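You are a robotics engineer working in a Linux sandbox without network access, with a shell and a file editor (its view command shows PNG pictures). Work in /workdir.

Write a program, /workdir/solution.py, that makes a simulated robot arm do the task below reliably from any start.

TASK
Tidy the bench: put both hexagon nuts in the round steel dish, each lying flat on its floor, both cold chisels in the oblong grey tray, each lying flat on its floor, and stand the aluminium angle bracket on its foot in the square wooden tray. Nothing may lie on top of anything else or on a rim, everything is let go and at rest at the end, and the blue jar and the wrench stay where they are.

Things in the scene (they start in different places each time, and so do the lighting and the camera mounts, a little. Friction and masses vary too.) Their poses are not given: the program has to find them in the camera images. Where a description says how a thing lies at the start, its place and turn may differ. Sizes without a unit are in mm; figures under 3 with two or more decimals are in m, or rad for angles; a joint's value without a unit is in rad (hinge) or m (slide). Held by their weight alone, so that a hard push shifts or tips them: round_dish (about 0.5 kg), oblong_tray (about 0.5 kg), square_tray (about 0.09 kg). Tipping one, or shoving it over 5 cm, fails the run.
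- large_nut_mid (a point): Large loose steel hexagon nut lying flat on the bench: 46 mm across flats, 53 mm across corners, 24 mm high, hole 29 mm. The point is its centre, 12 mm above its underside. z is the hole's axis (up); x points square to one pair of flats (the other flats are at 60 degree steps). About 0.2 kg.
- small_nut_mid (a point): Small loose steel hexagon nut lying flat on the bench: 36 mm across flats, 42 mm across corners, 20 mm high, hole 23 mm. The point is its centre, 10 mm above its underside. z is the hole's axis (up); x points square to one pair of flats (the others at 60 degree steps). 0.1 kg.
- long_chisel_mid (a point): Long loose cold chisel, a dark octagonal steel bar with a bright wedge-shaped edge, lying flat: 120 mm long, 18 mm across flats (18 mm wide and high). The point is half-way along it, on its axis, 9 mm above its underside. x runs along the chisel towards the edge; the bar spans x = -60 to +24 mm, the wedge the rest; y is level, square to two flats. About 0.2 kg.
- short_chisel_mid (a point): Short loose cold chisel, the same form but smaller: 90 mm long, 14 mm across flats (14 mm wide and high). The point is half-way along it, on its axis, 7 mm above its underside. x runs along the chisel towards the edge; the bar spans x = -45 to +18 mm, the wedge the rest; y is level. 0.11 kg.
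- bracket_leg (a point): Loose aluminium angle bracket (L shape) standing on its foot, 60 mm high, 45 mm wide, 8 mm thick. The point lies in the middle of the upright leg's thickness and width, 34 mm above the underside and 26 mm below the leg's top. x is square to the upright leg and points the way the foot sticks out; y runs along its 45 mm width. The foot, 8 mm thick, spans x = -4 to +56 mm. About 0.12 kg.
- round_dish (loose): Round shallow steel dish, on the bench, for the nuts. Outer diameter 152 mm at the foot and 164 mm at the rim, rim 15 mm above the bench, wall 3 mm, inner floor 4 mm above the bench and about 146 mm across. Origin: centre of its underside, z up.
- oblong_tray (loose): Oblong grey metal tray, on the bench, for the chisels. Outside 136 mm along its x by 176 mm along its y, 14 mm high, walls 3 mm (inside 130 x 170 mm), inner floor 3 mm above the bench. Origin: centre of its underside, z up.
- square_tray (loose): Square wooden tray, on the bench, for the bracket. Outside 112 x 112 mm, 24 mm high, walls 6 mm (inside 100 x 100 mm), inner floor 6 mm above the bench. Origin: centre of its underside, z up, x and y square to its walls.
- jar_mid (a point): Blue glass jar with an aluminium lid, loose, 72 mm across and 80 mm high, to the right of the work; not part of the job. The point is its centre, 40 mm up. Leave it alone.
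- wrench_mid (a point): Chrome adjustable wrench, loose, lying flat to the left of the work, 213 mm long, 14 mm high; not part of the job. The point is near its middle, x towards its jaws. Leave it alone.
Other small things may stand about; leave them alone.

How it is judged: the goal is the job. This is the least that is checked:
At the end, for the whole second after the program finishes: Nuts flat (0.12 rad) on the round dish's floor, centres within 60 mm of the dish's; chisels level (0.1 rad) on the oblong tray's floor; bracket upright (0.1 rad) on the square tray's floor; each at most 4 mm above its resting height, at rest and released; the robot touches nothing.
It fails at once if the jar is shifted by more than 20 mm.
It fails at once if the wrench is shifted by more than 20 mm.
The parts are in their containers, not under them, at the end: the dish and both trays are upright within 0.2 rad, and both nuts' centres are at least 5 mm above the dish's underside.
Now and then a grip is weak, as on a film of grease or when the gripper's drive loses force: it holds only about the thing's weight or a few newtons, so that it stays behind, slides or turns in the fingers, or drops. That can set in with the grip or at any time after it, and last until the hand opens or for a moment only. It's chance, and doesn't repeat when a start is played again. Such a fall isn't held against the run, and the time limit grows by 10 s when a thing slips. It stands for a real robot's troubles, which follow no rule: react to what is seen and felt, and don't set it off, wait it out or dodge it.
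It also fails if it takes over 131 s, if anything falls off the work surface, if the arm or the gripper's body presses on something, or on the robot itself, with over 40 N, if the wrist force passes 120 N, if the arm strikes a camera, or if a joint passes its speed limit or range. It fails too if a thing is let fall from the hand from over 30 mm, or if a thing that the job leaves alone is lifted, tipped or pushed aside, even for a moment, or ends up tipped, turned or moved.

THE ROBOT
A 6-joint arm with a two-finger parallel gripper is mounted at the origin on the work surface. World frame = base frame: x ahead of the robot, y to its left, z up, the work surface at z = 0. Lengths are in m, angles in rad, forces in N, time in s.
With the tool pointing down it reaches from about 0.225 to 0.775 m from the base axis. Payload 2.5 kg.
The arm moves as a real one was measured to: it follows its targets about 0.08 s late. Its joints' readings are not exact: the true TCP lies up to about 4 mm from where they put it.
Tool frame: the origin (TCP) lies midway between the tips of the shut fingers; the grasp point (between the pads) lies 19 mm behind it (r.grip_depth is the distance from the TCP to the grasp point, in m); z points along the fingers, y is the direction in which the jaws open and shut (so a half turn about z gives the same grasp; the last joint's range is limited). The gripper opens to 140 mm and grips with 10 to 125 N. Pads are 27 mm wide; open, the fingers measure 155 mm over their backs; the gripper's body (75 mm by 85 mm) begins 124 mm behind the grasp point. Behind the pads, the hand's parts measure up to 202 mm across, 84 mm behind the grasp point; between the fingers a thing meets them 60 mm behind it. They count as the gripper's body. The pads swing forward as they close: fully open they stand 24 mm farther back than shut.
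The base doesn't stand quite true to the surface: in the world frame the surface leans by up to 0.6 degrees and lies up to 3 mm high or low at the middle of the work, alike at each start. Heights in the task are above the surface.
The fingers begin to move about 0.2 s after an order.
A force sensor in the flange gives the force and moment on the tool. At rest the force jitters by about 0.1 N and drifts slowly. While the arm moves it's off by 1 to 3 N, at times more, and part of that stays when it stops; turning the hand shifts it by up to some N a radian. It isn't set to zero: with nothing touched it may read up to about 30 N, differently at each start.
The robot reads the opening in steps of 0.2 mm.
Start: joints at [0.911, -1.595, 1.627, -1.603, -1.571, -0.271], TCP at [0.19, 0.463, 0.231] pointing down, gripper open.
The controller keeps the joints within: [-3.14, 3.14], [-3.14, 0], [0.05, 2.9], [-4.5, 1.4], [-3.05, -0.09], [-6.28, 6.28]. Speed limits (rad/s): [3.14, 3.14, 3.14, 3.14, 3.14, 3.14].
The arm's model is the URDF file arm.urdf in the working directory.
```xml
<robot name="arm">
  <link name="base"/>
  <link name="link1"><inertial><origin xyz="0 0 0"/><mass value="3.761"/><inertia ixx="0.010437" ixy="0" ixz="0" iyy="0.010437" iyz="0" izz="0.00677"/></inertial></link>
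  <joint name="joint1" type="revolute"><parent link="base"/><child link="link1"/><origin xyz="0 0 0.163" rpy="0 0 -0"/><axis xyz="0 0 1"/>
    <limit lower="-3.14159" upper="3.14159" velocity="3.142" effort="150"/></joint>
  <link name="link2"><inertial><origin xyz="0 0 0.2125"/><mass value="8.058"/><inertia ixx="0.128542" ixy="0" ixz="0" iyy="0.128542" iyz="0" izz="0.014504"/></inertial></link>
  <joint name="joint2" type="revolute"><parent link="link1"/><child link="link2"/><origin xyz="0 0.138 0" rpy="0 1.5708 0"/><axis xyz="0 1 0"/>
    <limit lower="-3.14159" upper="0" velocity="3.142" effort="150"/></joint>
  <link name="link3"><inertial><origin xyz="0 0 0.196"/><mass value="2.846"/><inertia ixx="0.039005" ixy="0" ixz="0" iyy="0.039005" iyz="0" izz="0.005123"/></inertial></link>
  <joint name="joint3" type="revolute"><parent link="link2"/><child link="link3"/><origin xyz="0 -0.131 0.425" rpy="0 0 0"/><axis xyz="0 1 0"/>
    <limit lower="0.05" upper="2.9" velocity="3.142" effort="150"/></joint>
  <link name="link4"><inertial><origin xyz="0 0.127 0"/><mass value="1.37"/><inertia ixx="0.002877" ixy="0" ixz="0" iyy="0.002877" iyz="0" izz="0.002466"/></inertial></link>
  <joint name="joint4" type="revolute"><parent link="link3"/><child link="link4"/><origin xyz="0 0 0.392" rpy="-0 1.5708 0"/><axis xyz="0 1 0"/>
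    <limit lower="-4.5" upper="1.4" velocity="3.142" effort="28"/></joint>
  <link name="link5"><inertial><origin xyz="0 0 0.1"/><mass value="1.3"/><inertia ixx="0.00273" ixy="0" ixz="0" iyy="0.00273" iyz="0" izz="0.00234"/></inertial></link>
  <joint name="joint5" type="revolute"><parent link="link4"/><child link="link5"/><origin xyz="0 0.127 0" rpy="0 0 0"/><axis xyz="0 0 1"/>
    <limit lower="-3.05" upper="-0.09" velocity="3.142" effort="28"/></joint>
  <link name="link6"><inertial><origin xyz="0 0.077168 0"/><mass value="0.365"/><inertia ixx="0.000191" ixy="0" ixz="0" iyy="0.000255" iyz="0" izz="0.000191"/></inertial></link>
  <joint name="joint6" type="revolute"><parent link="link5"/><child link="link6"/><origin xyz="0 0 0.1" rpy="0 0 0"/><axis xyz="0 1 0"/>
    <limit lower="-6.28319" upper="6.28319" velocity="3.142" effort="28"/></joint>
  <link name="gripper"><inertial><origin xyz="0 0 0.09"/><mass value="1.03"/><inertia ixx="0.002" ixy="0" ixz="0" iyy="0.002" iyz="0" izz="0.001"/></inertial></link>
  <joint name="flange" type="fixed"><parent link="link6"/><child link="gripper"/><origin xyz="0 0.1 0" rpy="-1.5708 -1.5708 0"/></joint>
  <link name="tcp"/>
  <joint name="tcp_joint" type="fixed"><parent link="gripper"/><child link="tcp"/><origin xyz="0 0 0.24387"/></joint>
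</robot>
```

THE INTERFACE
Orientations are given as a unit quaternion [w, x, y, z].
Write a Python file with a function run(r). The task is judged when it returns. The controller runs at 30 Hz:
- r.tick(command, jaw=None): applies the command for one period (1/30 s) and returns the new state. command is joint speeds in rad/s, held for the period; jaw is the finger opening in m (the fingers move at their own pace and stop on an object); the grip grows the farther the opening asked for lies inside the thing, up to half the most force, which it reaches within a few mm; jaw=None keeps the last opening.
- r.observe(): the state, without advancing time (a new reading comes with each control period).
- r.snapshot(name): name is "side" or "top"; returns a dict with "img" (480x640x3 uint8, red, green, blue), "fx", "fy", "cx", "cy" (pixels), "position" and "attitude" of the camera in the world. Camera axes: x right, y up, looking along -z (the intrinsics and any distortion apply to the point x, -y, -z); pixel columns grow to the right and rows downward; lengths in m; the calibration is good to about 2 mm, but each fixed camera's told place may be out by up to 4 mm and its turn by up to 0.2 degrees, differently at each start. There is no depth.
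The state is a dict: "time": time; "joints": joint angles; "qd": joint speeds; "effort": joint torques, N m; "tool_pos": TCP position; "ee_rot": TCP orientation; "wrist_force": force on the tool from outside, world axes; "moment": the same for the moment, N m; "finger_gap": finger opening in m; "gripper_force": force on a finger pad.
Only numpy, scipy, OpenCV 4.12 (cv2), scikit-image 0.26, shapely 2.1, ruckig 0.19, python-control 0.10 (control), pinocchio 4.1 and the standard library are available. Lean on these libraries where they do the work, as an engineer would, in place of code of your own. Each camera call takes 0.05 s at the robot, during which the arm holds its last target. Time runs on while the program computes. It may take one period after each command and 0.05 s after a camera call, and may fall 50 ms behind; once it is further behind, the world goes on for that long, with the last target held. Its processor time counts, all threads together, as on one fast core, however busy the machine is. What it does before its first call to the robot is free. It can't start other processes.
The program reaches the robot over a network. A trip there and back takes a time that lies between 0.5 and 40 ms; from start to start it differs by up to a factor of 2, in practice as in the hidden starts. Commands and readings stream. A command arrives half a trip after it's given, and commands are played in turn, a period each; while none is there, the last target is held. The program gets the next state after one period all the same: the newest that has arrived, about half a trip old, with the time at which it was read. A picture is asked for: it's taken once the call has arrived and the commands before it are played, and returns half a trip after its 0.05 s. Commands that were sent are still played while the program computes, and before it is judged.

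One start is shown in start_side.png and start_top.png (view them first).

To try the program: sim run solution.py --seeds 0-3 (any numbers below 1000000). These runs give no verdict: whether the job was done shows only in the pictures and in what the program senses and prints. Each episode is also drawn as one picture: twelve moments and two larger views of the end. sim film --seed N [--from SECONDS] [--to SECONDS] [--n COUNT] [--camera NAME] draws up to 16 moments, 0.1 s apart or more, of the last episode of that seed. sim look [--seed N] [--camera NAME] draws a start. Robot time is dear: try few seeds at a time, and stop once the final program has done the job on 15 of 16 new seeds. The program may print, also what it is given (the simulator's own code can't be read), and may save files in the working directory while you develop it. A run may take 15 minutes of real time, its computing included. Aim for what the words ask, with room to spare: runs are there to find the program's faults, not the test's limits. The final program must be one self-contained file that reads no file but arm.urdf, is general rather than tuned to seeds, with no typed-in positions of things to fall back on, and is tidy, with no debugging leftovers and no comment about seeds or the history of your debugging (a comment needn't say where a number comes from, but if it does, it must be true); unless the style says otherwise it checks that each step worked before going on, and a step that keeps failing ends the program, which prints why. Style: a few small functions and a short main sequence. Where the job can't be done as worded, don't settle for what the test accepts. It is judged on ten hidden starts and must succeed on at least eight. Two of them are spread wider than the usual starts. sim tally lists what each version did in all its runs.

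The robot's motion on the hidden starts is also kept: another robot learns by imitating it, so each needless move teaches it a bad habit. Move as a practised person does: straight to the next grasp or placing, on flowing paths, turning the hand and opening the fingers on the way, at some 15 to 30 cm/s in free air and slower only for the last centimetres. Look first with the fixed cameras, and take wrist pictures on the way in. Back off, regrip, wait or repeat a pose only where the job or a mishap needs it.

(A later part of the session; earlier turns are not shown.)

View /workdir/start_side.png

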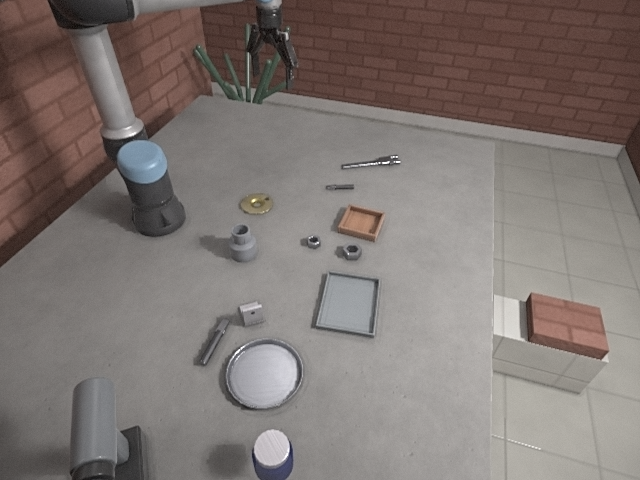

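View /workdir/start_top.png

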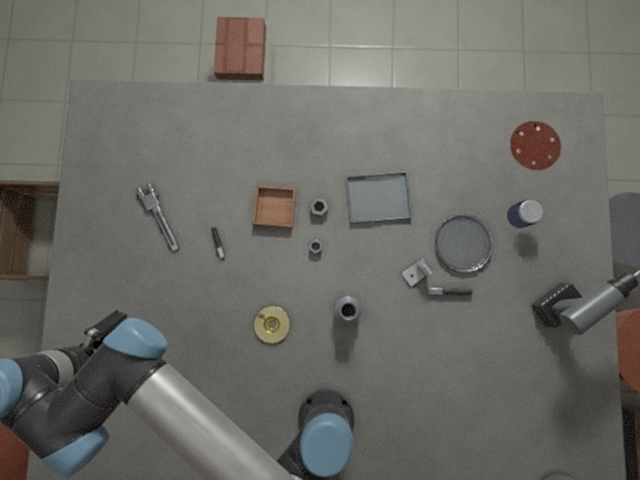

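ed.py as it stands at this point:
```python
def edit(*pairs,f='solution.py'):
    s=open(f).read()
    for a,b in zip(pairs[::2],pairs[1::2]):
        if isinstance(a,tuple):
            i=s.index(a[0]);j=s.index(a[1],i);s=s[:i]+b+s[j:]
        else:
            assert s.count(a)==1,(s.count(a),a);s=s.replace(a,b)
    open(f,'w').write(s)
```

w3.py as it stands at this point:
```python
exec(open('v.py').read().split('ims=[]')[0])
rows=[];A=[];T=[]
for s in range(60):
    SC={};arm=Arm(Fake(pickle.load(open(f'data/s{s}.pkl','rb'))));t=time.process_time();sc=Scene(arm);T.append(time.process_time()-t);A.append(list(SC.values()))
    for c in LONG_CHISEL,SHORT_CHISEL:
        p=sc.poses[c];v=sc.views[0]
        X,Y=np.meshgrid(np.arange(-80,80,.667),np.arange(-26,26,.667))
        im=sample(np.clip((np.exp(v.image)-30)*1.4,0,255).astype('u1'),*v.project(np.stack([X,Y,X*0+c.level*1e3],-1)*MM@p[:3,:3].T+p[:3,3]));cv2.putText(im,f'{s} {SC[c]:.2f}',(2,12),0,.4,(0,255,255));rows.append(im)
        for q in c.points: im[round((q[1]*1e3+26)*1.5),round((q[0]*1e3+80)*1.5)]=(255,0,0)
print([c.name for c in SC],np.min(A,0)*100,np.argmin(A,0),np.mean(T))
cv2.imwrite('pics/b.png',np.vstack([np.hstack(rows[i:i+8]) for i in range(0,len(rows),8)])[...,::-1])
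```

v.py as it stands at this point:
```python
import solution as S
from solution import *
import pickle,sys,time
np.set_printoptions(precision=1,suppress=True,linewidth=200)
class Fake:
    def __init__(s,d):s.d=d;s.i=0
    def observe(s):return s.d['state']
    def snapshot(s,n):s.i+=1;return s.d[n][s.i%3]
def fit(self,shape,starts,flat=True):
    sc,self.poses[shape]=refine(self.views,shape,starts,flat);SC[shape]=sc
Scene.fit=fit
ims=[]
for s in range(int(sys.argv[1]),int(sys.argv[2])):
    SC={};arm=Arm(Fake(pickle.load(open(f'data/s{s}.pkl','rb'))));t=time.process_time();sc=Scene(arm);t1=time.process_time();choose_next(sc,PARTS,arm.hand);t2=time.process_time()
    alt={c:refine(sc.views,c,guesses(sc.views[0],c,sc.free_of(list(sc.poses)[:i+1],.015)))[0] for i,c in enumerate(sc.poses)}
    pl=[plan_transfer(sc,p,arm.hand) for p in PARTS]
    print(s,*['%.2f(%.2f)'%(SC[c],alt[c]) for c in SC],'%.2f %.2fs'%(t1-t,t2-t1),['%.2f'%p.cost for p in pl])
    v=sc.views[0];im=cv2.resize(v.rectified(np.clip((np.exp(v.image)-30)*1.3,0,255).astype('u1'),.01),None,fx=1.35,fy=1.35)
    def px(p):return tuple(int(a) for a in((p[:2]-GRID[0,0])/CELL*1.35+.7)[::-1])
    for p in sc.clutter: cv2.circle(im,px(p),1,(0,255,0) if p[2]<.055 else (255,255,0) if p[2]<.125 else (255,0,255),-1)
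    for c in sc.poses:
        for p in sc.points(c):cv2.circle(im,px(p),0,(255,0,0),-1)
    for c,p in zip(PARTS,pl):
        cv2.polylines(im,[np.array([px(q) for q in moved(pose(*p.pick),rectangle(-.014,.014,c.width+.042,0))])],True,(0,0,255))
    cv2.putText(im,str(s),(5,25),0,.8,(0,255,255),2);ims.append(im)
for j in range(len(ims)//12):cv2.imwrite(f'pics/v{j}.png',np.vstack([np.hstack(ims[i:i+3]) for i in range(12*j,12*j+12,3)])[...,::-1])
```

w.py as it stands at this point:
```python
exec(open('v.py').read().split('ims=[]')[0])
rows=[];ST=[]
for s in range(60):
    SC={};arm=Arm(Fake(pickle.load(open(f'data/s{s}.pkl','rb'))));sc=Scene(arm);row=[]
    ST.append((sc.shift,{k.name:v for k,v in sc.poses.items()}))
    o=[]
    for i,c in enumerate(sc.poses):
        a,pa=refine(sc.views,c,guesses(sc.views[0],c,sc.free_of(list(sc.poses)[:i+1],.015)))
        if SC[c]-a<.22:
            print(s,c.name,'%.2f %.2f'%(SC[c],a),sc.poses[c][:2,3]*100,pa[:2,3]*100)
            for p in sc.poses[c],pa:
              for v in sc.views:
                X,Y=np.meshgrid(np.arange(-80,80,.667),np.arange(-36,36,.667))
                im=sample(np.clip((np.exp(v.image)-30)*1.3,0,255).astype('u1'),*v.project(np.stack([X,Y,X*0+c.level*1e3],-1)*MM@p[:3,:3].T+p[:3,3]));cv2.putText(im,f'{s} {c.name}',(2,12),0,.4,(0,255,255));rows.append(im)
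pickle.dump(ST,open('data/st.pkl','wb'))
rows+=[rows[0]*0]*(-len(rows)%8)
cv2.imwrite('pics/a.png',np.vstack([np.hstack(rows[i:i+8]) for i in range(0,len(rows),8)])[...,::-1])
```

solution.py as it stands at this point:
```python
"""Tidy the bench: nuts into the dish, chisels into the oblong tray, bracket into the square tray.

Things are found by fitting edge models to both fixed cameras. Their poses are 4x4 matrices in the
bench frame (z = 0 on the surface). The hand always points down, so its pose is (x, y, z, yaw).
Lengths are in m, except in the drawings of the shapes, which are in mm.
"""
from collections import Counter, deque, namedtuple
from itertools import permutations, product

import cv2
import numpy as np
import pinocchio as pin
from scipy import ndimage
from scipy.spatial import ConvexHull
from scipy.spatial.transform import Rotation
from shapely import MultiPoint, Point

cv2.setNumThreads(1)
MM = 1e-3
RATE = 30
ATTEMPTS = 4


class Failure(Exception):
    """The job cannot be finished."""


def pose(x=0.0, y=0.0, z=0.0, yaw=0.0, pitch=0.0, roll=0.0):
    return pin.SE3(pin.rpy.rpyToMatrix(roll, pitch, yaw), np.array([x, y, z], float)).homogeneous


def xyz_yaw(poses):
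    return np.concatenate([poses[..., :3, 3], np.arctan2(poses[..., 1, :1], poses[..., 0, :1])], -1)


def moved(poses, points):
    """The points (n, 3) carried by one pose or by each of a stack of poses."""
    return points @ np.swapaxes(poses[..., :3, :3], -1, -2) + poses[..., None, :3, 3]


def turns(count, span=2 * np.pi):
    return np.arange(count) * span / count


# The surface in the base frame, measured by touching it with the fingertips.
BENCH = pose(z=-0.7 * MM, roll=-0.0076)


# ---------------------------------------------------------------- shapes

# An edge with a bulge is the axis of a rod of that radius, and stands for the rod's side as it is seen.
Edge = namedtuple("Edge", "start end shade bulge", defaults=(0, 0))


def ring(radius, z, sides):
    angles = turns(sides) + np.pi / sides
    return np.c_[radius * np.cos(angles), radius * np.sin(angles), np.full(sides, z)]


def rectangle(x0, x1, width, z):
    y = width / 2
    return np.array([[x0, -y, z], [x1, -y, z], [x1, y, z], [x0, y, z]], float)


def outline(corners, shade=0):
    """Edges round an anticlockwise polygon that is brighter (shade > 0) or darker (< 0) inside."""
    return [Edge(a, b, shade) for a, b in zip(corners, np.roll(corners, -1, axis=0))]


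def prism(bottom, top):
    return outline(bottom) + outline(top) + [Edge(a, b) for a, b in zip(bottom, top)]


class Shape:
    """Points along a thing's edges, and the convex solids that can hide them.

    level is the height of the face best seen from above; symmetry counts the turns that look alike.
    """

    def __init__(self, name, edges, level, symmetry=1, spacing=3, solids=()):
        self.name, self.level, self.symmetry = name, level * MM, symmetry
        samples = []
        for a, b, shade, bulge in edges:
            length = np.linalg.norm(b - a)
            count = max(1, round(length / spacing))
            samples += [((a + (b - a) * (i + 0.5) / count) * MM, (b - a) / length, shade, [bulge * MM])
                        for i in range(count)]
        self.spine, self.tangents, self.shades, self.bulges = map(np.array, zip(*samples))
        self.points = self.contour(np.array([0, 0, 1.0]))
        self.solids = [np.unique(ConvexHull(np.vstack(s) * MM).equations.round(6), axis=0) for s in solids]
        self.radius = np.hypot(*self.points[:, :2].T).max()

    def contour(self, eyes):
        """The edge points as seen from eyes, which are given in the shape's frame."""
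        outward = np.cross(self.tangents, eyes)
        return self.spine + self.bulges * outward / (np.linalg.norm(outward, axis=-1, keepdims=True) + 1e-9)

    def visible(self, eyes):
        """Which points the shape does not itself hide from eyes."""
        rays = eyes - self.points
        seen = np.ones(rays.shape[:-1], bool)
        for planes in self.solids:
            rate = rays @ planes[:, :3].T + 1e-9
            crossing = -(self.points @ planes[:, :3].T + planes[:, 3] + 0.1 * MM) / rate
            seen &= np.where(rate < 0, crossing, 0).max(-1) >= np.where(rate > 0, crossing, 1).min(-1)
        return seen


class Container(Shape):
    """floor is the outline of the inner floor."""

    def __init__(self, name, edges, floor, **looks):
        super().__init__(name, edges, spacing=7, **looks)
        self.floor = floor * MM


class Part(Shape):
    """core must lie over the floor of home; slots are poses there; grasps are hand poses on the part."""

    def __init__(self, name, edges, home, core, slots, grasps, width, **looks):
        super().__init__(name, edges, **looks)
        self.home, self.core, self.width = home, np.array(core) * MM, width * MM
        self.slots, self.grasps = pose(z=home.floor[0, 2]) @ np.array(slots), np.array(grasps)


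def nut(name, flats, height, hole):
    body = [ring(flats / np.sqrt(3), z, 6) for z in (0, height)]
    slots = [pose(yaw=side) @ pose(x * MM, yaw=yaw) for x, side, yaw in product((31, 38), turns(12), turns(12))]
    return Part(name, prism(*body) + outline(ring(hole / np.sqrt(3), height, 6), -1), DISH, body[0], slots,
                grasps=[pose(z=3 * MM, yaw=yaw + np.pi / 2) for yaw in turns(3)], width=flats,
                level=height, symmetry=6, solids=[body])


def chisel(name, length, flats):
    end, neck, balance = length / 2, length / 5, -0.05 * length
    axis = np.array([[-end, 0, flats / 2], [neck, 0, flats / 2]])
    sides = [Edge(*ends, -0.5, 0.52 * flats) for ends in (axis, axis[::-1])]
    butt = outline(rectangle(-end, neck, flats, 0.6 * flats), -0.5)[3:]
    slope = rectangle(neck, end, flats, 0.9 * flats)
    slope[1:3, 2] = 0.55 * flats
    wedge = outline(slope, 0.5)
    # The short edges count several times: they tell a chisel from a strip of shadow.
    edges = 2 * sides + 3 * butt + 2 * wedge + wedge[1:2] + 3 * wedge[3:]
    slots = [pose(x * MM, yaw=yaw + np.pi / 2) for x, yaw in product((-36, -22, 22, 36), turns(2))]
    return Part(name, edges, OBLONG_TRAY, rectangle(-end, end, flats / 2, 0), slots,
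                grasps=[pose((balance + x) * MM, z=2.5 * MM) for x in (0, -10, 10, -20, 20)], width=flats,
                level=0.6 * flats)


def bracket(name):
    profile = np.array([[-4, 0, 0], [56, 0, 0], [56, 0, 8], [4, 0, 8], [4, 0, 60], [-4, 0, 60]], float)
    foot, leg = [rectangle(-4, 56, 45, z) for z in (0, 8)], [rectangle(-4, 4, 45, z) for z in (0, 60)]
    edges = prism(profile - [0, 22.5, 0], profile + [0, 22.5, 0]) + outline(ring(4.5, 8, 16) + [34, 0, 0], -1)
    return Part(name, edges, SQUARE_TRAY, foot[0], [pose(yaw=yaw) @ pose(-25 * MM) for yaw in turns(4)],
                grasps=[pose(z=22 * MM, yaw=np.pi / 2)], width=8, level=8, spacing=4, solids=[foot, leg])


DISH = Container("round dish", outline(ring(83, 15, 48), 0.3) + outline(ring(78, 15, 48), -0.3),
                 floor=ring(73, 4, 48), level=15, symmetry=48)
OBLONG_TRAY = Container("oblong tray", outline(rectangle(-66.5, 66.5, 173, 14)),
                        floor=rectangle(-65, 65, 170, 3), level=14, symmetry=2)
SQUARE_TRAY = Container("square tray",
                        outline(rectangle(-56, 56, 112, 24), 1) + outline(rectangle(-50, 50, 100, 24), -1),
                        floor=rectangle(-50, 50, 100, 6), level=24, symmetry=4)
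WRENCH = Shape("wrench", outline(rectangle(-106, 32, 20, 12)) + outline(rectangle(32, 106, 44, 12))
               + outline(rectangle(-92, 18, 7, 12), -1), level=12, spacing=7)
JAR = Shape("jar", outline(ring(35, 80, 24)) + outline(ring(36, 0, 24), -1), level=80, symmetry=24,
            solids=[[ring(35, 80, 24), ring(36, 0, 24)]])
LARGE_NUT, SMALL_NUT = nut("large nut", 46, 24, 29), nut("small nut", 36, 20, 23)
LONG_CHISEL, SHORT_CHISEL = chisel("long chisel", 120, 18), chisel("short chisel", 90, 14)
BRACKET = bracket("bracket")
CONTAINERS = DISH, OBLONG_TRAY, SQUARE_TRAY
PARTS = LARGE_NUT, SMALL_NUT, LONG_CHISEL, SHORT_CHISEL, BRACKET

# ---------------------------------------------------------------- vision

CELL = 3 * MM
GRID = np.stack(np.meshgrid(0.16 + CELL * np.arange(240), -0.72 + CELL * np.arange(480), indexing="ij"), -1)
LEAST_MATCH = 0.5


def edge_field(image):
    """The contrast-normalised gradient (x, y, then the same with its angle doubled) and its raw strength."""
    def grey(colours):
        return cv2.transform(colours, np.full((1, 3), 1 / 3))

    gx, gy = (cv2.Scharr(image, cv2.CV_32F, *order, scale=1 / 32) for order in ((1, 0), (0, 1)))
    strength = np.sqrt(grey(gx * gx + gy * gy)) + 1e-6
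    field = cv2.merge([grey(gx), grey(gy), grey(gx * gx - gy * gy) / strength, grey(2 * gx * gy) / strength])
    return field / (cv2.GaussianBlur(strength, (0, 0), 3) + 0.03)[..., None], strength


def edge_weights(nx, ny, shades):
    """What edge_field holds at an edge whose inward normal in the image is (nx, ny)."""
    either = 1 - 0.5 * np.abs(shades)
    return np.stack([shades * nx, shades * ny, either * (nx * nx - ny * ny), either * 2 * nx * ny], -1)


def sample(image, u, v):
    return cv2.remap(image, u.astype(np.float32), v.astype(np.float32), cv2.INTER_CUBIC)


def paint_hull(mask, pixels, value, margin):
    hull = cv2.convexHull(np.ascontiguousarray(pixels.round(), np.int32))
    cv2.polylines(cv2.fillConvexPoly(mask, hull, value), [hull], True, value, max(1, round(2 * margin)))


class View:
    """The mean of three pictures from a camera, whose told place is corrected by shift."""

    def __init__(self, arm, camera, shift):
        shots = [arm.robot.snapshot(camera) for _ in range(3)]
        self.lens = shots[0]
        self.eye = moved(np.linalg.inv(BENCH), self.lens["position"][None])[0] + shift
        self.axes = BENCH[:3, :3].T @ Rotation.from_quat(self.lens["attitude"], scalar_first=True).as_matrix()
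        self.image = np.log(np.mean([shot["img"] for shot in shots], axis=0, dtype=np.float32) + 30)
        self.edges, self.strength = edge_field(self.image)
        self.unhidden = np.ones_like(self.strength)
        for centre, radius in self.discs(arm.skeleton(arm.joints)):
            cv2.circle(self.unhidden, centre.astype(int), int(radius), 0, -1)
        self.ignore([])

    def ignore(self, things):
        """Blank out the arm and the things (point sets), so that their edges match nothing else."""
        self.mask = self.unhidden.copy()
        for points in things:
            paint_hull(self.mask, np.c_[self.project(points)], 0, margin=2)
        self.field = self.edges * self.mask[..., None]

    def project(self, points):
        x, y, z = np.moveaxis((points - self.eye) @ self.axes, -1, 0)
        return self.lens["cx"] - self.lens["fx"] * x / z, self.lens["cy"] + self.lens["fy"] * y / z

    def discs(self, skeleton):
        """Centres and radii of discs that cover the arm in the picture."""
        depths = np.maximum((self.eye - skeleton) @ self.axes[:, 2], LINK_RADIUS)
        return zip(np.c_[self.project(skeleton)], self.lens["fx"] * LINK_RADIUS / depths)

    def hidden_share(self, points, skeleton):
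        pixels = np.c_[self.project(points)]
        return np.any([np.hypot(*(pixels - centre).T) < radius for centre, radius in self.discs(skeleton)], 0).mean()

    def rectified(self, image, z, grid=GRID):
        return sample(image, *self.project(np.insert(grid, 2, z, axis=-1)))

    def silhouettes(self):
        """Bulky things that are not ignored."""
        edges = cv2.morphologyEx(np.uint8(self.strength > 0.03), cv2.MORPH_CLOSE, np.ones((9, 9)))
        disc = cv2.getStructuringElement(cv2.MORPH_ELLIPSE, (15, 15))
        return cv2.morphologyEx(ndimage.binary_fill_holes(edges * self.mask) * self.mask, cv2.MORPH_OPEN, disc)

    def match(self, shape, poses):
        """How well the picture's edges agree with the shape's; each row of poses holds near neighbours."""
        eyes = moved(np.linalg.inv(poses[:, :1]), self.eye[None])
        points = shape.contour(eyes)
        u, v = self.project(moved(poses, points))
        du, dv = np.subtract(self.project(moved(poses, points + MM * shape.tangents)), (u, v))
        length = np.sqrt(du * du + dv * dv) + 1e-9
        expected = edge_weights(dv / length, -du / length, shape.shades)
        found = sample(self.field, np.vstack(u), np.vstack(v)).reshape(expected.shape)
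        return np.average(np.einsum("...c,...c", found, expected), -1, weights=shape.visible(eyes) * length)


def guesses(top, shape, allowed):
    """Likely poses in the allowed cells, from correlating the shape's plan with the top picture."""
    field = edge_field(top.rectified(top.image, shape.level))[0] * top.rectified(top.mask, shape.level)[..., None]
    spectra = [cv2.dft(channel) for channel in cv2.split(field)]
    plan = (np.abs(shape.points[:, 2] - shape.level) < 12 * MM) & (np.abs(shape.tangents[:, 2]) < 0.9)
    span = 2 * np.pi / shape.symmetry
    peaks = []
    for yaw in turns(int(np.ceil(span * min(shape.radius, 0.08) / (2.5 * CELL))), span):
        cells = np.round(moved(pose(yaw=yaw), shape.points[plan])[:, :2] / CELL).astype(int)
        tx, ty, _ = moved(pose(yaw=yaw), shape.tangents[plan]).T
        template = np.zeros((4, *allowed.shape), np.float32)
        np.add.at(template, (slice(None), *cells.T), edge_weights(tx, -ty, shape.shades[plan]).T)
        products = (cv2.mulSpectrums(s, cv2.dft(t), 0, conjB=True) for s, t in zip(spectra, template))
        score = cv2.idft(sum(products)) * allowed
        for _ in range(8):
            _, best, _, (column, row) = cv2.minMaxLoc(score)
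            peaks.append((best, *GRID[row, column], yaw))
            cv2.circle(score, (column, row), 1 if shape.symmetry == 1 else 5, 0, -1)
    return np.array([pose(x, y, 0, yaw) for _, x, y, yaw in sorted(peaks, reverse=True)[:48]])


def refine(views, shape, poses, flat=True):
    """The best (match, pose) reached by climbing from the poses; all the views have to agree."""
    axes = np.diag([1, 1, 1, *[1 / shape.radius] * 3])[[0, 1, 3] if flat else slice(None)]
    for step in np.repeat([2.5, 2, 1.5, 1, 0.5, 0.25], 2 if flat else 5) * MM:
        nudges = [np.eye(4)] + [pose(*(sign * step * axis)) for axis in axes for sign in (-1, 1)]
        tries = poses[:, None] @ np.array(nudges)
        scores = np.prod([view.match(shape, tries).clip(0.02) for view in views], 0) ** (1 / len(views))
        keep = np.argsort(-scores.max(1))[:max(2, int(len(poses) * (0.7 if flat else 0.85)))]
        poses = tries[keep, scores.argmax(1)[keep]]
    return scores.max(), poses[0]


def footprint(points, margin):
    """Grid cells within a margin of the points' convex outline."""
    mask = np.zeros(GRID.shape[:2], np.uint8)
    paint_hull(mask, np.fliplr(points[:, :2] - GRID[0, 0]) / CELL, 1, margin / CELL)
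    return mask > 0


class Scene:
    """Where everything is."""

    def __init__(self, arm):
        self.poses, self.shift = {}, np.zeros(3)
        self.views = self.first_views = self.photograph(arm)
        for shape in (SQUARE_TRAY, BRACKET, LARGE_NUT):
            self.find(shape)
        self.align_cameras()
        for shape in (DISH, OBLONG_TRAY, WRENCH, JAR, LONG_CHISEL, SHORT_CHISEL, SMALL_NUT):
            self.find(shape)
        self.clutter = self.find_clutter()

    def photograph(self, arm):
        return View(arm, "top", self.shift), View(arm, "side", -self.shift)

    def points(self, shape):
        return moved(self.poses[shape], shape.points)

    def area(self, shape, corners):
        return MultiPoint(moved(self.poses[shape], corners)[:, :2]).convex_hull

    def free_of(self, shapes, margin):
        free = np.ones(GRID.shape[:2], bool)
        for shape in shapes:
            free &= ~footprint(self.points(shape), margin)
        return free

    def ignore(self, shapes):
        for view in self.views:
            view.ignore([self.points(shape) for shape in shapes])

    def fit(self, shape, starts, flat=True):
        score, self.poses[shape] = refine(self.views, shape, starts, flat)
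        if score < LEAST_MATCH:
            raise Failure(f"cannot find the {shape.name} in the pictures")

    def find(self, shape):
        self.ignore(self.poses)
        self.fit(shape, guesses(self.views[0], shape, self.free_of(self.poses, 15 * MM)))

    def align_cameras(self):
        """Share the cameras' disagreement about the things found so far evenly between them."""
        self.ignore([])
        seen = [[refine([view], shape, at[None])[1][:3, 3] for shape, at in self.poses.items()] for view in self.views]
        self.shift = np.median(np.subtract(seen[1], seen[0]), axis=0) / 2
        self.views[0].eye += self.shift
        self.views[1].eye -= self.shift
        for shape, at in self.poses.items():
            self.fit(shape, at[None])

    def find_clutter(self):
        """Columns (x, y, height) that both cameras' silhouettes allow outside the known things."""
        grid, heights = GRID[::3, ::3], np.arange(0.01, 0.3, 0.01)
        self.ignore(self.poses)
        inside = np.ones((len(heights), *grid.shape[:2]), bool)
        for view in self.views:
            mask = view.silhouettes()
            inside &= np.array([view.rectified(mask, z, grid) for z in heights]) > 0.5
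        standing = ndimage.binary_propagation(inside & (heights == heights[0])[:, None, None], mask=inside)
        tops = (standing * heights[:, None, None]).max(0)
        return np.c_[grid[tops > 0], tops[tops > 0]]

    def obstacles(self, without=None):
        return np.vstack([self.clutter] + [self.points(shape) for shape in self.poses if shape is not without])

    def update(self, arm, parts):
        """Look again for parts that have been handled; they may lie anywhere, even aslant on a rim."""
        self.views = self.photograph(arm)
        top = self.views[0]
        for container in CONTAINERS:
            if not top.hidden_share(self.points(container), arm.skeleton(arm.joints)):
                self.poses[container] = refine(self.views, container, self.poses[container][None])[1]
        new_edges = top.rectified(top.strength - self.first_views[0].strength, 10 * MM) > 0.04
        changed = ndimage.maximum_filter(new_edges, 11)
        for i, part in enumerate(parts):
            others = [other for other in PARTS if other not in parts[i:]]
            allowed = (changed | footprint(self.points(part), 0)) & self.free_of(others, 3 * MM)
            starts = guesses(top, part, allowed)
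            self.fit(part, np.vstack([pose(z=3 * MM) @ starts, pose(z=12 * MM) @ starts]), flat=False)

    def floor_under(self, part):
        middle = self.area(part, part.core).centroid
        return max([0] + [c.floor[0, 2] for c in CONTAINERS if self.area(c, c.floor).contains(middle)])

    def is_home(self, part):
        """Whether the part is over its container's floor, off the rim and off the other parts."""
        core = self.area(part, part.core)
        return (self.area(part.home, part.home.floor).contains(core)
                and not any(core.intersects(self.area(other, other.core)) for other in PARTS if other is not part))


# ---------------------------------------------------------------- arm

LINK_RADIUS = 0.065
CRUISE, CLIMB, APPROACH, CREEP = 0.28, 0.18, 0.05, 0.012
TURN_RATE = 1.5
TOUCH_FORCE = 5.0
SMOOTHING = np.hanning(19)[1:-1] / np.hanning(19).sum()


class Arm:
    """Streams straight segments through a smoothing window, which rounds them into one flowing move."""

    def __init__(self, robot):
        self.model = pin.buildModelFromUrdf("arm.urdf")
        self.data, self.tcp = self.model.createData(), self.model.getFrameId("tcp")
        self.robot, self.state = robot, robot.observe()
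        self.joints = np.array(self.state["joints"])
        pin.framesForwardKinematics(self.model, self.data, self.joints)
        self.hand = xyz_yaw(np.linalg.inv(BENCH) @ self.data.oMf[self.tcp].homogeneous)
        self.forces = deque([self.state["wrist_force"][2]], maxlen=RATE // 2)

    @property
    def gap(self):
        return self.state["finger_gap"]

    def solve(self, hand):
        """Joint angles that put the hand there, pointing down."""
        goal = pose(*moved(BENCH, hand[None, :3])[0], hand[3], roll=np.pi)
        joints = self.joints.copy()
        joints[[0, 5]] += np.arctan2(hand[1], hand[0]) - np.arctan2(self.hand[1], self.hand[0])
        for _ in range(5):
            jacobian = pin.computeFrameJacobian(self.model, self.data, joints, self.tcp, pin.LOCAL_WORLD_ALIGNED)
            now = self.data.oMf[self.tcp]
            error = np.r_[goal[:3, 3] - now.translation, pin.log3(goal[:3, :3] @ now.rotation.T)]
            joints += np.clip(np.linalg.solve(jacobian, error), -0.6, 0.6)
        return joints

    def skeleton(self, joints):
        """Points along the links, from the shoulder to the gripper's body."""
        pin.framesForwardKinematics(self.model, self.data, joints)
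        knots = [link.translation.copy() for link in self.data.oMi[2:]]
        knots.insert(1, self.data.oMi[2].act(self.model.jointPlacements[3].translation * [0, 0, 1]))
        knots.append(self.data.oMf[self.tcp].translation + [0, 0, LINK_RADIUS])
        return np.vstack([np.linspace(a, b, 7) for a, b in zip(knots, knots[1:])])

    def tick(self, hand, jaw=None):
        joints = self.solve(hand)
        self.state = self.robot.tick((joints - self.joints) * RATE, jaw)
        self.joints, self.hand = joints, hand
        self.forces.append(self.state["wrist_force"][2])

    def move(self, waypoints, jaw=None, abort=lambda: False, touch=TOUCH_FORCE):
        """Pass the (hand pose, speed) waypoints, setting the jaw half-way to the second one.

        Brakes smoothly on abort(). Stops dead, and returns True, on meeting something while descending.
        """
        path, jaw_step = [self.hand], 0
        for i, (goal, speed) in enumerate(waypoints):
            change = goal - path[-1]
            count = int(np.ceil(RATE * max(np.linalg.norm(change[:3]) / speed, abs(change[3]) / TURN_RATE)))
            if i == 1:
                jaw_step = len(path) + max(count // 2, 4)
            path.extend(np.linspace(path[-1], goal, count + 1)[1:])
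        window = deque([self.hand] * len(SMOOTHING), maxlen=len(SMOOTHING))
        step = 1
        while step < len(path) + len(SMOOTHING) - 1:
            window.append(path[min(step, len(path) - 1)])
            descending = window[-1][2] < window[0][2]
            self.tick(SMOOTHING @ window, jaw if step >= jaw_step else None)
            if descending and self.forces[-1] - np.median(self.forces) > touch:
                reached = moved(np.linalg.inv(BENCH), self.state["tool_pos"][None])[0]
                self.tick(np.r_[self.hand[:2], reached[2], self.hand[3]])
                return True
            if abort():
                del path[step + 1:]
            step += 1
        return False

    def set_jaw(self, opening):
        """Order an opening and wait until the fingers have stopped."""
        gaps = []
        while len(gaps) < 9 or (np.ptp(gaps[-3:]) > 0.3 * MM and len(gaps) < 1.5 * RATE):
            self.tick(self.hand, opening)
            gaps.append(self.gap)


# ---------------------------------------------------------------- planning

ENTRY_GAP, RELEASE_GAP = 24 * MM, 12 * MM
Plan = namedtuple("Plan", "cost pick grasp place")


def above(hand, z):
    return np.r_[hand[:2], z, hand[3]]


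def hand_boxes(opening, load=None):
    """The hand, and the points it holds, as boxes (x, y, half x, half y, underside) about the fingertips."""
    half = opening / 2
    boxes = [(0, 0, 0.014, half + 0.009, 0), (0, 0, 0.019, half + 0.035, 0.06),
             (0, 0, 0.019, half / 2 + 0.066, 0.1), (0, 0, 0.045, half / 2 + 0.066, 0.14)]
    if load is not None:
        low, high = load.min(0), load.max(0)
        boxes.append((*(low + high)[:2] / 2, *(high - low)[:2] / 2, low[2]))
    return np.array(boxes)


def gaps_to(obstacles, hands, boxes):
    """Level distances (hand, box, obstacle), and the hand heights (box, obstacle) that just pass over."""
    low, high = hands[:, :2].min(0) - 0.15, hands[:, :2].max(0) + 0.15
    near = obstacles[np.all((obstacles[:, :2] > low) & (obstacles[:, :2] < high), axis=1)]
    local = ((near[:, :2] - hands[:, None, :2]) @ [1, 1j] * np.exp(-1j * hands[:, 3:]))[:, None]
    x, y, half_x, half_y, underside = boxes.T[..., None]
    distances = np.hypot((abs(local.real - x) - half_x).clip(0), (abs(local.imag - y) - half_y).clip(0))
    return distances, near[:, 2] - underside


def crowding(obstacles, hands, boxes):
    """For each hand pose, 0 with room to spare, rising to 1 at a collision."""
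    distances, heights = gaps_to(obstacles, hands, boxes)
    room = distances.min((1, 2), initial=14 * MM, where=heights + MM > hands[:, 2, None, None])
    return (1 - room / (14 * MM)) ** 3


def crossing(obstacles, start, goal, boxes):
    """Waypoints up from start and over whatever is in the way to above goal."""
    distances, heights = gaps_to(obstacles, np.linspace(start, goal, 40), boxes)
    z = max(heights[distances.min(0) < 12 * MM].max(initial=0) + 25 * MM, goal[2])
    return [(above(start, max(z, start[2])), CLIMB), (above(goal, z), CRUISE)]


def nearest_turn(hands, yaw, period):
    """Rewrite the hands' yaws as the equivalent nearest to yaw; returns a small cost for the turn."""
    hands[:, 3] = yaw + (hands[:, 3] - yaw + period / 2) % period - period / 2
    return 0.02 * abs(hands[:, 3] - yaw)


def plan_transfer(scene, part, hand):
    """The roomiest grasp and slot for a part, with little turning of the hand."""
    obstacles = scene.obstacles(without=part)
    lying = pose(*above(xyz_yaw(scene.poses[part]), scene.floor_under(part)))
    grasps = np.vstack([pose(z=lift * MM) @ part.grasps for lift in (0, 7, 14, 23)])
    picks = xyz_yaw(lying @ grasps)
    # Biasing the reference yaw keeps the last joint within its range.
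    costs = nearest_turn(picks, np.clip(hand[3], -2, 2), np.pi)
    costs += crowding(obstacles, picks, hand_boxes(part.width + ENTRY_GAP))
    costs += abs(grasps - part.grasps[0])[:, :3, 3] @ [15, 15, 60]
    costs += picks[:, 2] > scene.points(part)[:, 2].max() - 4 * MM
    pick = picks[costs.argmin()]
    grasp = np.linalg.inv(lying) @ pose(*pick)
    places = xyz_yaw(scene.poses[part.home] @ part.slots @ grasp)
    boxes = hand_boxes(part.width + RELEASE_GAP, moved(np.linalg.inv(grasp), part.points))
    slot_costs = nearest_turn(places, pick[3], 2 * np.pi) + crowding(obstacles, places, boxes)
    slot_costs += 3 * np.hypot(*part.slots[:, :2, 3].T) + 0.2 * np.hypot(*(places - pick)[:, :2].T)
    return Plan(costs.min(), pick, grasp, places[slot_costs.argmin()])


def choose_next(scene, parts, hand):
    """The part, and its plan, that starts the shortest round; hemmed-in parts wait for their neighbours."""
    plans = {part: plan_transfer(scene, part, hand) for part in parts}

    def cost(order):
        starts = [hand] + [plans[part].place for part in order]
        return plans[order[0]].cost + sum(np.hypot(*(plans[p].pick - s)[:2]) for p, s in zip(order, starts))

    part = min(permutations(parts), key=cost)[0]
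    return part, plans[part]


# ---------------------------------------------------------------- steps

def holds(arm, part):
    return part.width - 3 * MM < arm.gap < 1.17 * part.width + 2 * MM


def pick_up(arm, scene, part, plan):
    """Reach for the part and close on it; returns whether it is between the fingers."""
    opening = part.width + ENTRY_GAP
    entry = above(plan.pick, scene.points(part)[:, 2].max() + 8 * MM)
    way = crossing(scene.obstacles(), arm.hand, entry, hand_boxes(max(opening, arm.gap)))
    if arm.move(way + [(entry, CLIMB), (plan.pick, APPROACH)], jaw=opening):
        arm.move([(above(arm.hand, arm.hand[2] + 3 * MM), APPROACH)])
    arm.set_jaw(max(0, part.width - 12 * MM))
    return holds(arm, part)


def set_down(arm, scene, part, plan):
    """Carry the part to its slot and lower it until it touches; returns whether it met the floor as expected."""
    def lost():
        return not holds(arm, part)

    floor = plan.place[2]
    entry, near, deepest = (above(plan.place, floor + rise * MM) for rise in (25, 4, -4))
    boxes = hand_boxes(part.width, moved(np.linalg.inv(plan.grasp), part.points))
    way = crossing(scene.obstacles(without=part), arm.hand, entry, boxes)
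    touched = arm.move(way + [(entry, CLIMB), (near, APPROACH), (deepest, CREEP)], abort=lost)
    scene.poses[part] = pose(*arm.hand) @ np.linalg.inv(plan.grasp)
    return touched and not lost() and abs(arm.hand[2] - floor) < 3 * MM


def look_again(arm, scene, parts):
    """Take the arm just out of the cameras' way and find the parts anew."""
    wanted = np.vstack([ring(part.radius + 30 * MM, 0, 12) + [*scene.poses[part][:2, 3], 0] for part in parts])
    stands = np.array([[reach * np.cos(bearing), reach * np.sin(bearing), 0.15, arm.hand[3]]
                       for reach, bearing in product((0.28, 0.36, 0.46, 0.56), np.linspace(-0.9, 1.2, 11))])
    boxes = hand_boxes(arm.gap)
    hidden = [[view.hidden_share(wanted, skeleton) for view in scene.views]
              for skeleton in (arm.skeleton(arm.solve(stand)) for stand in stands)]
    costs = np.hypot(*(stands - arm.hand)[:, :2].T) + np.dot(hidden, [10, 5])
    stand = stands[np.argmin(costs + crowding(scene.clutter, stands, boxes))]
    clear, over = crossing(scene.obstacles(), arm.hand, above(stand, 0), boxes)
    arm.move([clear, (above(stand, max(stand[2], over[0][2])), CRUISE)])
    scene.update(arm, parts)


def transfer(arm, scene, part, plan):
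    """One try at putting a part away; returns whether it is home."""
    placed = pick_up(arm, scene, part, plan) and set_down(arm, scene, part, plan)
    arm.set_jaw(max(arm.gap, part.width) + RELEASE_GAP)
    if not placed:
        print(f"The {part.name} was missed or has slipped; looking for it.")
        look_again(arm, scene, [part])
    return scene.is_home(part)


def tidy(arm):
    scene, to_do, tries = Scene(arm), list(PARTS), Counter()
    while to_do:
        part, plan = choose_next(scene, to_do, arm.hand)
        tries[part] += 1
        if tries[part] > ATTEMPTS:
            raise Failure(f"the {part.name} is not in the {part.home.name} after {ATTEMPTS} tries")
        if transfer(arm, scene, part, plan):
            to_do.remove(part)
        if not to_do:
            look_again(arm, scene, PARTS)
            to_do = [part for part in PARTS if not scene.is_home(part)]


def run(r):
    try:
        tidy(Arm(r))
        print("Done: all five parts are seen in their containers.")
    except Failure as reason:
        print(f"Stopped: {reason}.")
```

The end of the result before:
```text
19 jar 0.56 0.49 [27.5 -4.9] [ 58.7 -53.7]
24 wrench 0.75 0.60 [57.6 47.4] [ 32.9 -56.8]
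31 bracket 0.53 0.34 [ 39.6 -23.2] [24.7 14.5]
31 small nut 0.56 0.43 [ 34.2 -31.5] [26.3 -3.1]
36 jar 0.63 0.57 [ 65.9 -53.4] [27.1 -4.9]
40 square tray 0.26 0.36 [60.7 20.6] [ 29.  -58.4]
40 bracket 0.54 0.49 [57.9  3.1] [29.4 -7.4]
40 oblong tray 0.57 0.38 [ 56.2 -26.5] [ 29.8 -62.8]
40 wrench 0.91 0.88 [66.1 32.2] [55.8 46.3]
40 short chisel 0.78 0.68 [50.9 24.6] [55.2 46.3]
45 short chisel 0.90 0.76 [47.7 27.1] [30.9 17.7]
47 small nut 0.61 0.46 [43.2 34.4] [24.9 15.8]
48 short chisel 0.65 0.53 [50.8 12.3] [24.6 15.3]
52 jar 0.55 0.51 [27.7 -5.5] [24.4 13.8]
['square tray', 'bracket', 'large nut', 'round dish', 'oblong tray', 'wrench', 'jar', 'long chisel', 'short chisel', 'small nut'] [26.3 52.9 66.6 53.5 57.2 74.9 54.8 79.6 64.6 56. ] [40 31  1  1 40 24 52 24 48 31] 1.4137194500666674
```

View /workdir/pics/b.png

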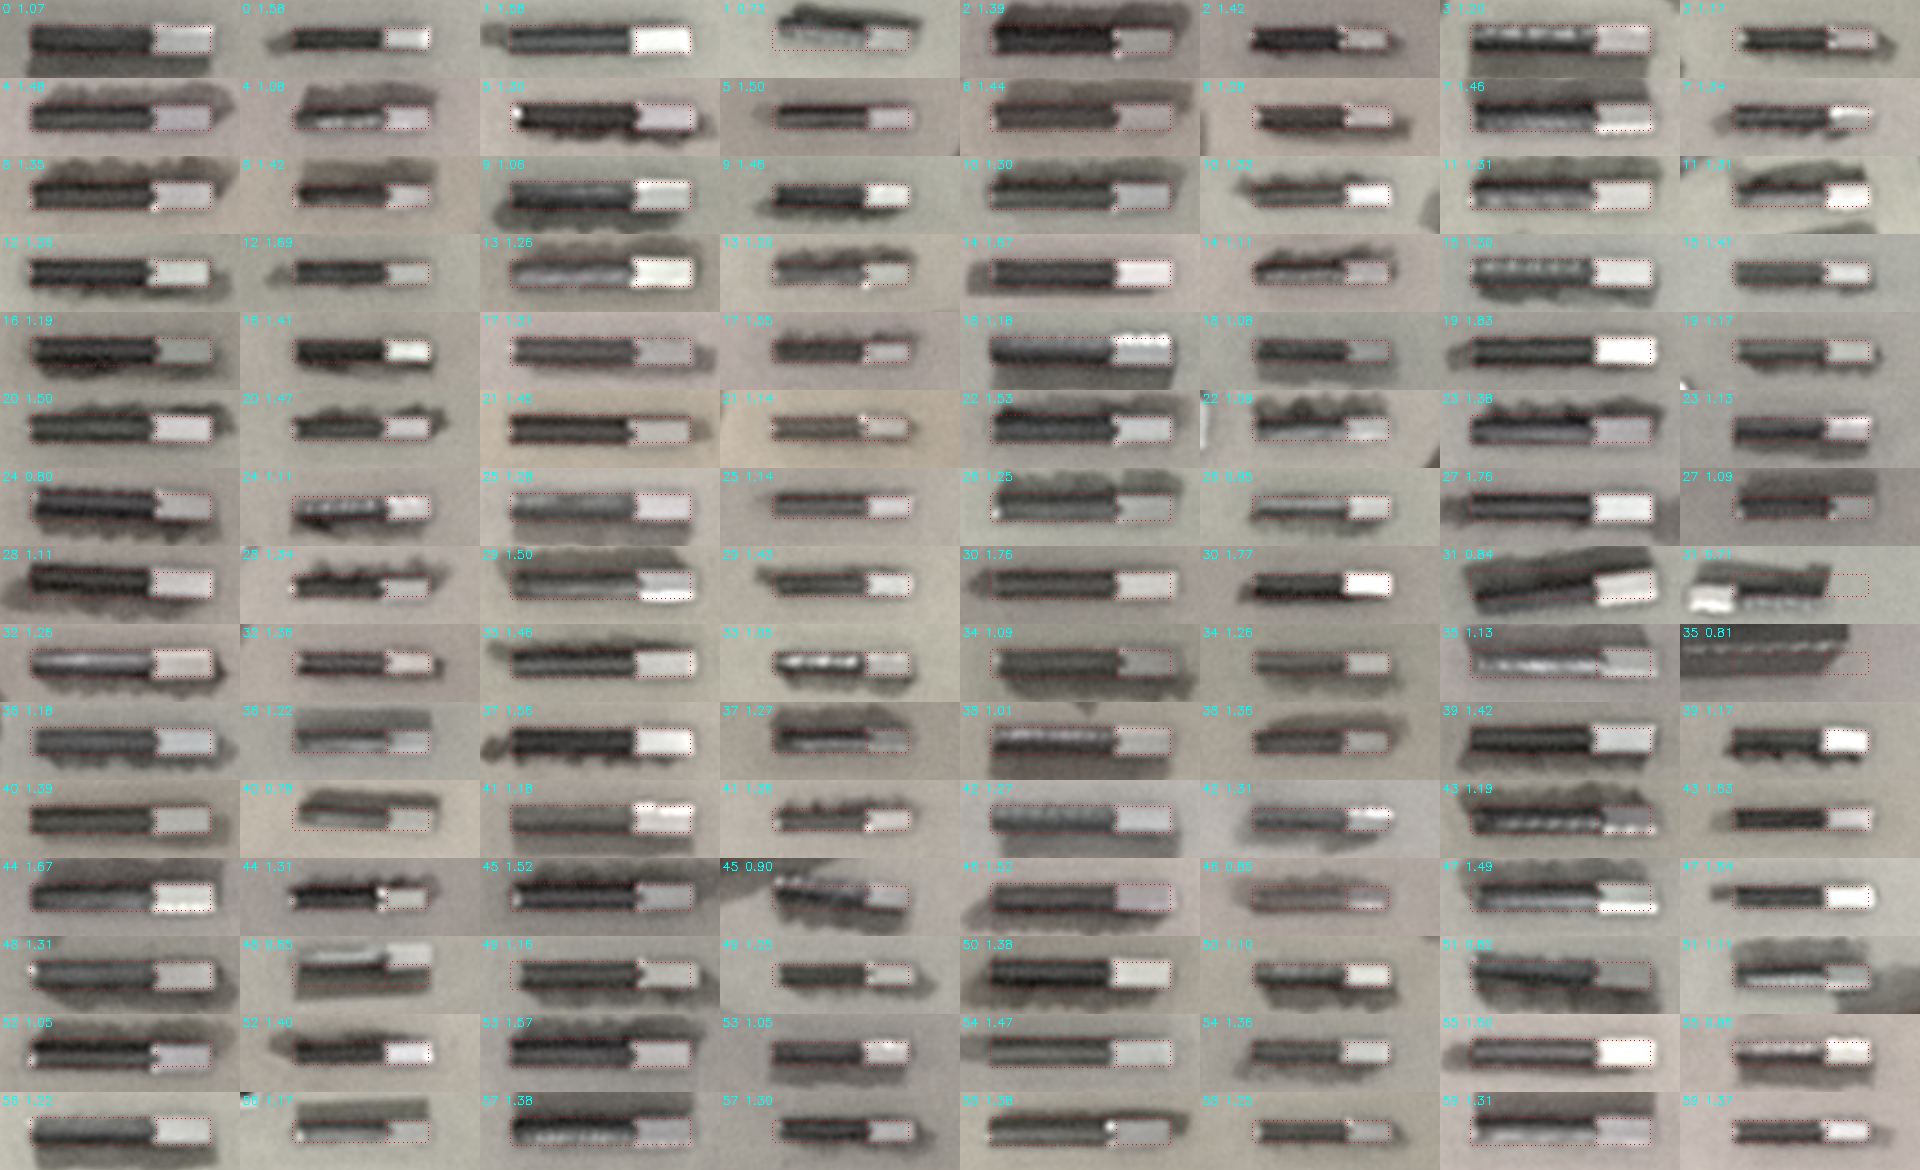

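```bash
cd /workdir; python3 - <<'E'
from ed import edit
edit(('        for shape in (SQUARE_TRAY, BRACKET, LARGE_NUT)','        self.clutter ='),'''        top = self.views[0]
        for shape in (*CONTAINERS, WRENCH, BRACKET):
            self.find(shape, [top])
        self.find(JAR, [top], ndimage.maximum_filter(top.rectified(top.image, 40 * MM) @ [0, -1, 1] > 0.17, 15))
        self.align_cameras()
        for shape in (LARGE_NUT, SMALL_NUT, LONG_CHISEL, SHORT_CHISEL):
            self.find(shape, self.views)
''',
('    def fit(self','    def find_clutter'),'''    def fit(self, shape, views, starts, flat=True):
        score, self.poses[shape] = refine(views, shape, starts, flat)
        if score < LEAST_MATCH:
            raise Failure(f"cannot find the {shape.name} in the pictures")

    def find(self, shape, views, allowed=True):
        self.ignore(self.poses)
        self.fit(shape, views, guesses(views[0], shape, allowed & self.free_of(self.poses, 15 * MM)))

    def align_cameras(self):
        """Share the cameras' disagreement about the things found so far evenly between them."""
        self.ignore([])
        top, side = self.views
        offsets = np.array([pose(x, y) for x, y in product(np.linspace(-15, 15, 21) * MM, repeat=2)])
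        scores = sum(side.match(shape, (offsets @ self.poses[shape])[None]) for shape in (SQUARE_TRAY, BRACKET, JAR))
        self.shift = offsets[scores.argmax(), :3, 3] / 2
        top.eye += self.shift
        side.eye -= self.shift
        for shape, at in self.poses.items():
            self.poses[shape] = refine(self.views, shape, pose(*self.shift) @ at[None])[1]

''',
"self.fit(part, np","self.fit(part, self.views, np",
('        found = sample(self.field','def guesses'),'''        found = sample(self.field, np.vstack(u), np.vstack(v)).reshape(expected.shape)
        unseen = 1 - sample(self.mask, np.vstack(u), np.vstack(v)).reshape(u.shape)
        agreement = np.einsum("...c,...c", found, expected) + UNSEEN_MATCH * unseen
        return np.average(agreement, -1, weights=shape.visible(eyes) * length)


''',"LEAST_MATCH = 0.5","LEAST_MATCH, UNSEEN_MATCH = 0.45, 0.25")
edit("def fit(self,shape,starts","def fit(self,shape,views,starts","refine(self.views,shape,starts,flat)","refine(views,shape,starts,flat)",f='v.py')
edit("a,pa=refine(sc.views,","a,pa=refine(sc.views[:1+(i>5)],",f='w.py')
E
export OMP_NUM_THREADS=1; python3 w.py & python3 w3.py; wait; python3 -c "
import pickle,numpy as np
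S=pickle.load(open('data/st.pkl','rb'));a=np.array([s[0] for s in S])*2e3;print(a.mean(0),a.std(0),abs(a).max(0),a[[31,40,24]])
for k in S[0][1]:
  a=np.array([s[1][k][:2,3] for s in S]);print(k,a.min(0),a.max(0))"
```

View /workdir/pics/b.png

```text
['round dish', 'oblong tray', 'square tray', 'wrench', 'bracket', 'jar', 'large nut', 'small nut', 'long chisel', 'short chisel'] [ 64.6 121.3  93.8 101.2 100.4   2.   97.1  69.9  85.7  67.6] [42 33 41 37 51  1 51 47 51 48] 1.5592508646833332
1 jar 0.02 1.66 [ 15.8 -72.5] [ 56.6 -50. ]
12 jar 0.02 1.51 [ 16.  -72.6] [ 50.8 -54.4]
13 jar 0.02 1.40 [ 15.4 -72.4] [ 51.4 -46.2]
15 jar 0.17 1.46 [ 15.7 -71.5] [ 51.8 -50.2]
16 jar 0.07 1.50 [ 16.  -72.1] [ 54.4 -48.3]
20 jar 0.10 1.38 [ 15.6 -71.9] [ 51.9 -47.4]
25 jar 0.02 1.47 [ 16.6 -71.7] [ 52.4 -52.9]
31 short chisel 0.69 0.48 [45.1 -1.6] [ 36.5 -62. ]
38 jar 0.02 1.53 [ 15.5 -71.9] [ 57.2 -50.4]
41 jar 0.11 1.40 [ 15.5 -71.3] [ 55.7 -44.4]
42 round dish 0.65 0.46 [51.3 37.5] [ 78.  -59.5]
42 jar 0.21 1.46 [ 16.3 -71.4] [ 49.4 -50.8]
45 short chisel 0.89 0.78 [47.8 27.1] [30.9 17.8]
48 short chisel 0.68 0.52 [51.1 12.7] [ 40.3 -62.6]
49 jar 0.02 1.47 [ 16.5 -72.2] [ 49.8 -44.5]
58 jar 0.20 1.41 [ 17.  -71.3] [ 52.  -50.3]
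[ 0.7   -0.225  0.   ] [3.74966665 4.06040331 0.        ] [ 9.  10.5  0. ] [[ -9.   -1.5   0. ]
 [  9.    6.    0. ]
 [  3.  -10.5   0. ]]
round dish [ 0.50299994 -0.39490197] [0.7122604  0.37479308]
oblong tray [ 0.4942592  -0.40710127] [0.71887305 0.40010374]
square tray [ 0.50229258 -0.39869604] [0.71694571 0.38540766]
wrench [0.47898372 0.43832821] [0.58731988 0.56333527]
bracket [ 0.32872625 -0.39104126] [0.60742419 0.39511167]
jar [ 0.15377525 -0.72645962] [ 0.66268367 -0.430443  ]
large nut [ 0.30106897 -0.39371327] [0.55278649 0.41657331]
small nut [ 0.27545885 -0.41061698] [0.56304763 0.4062139 ]
long chisel [ 0.29830722 -0.40169689] [0.56963019 0.41840338]
short chisel [ 0.27569902 -0.59278867] [0.5633536  0.41436047]
```

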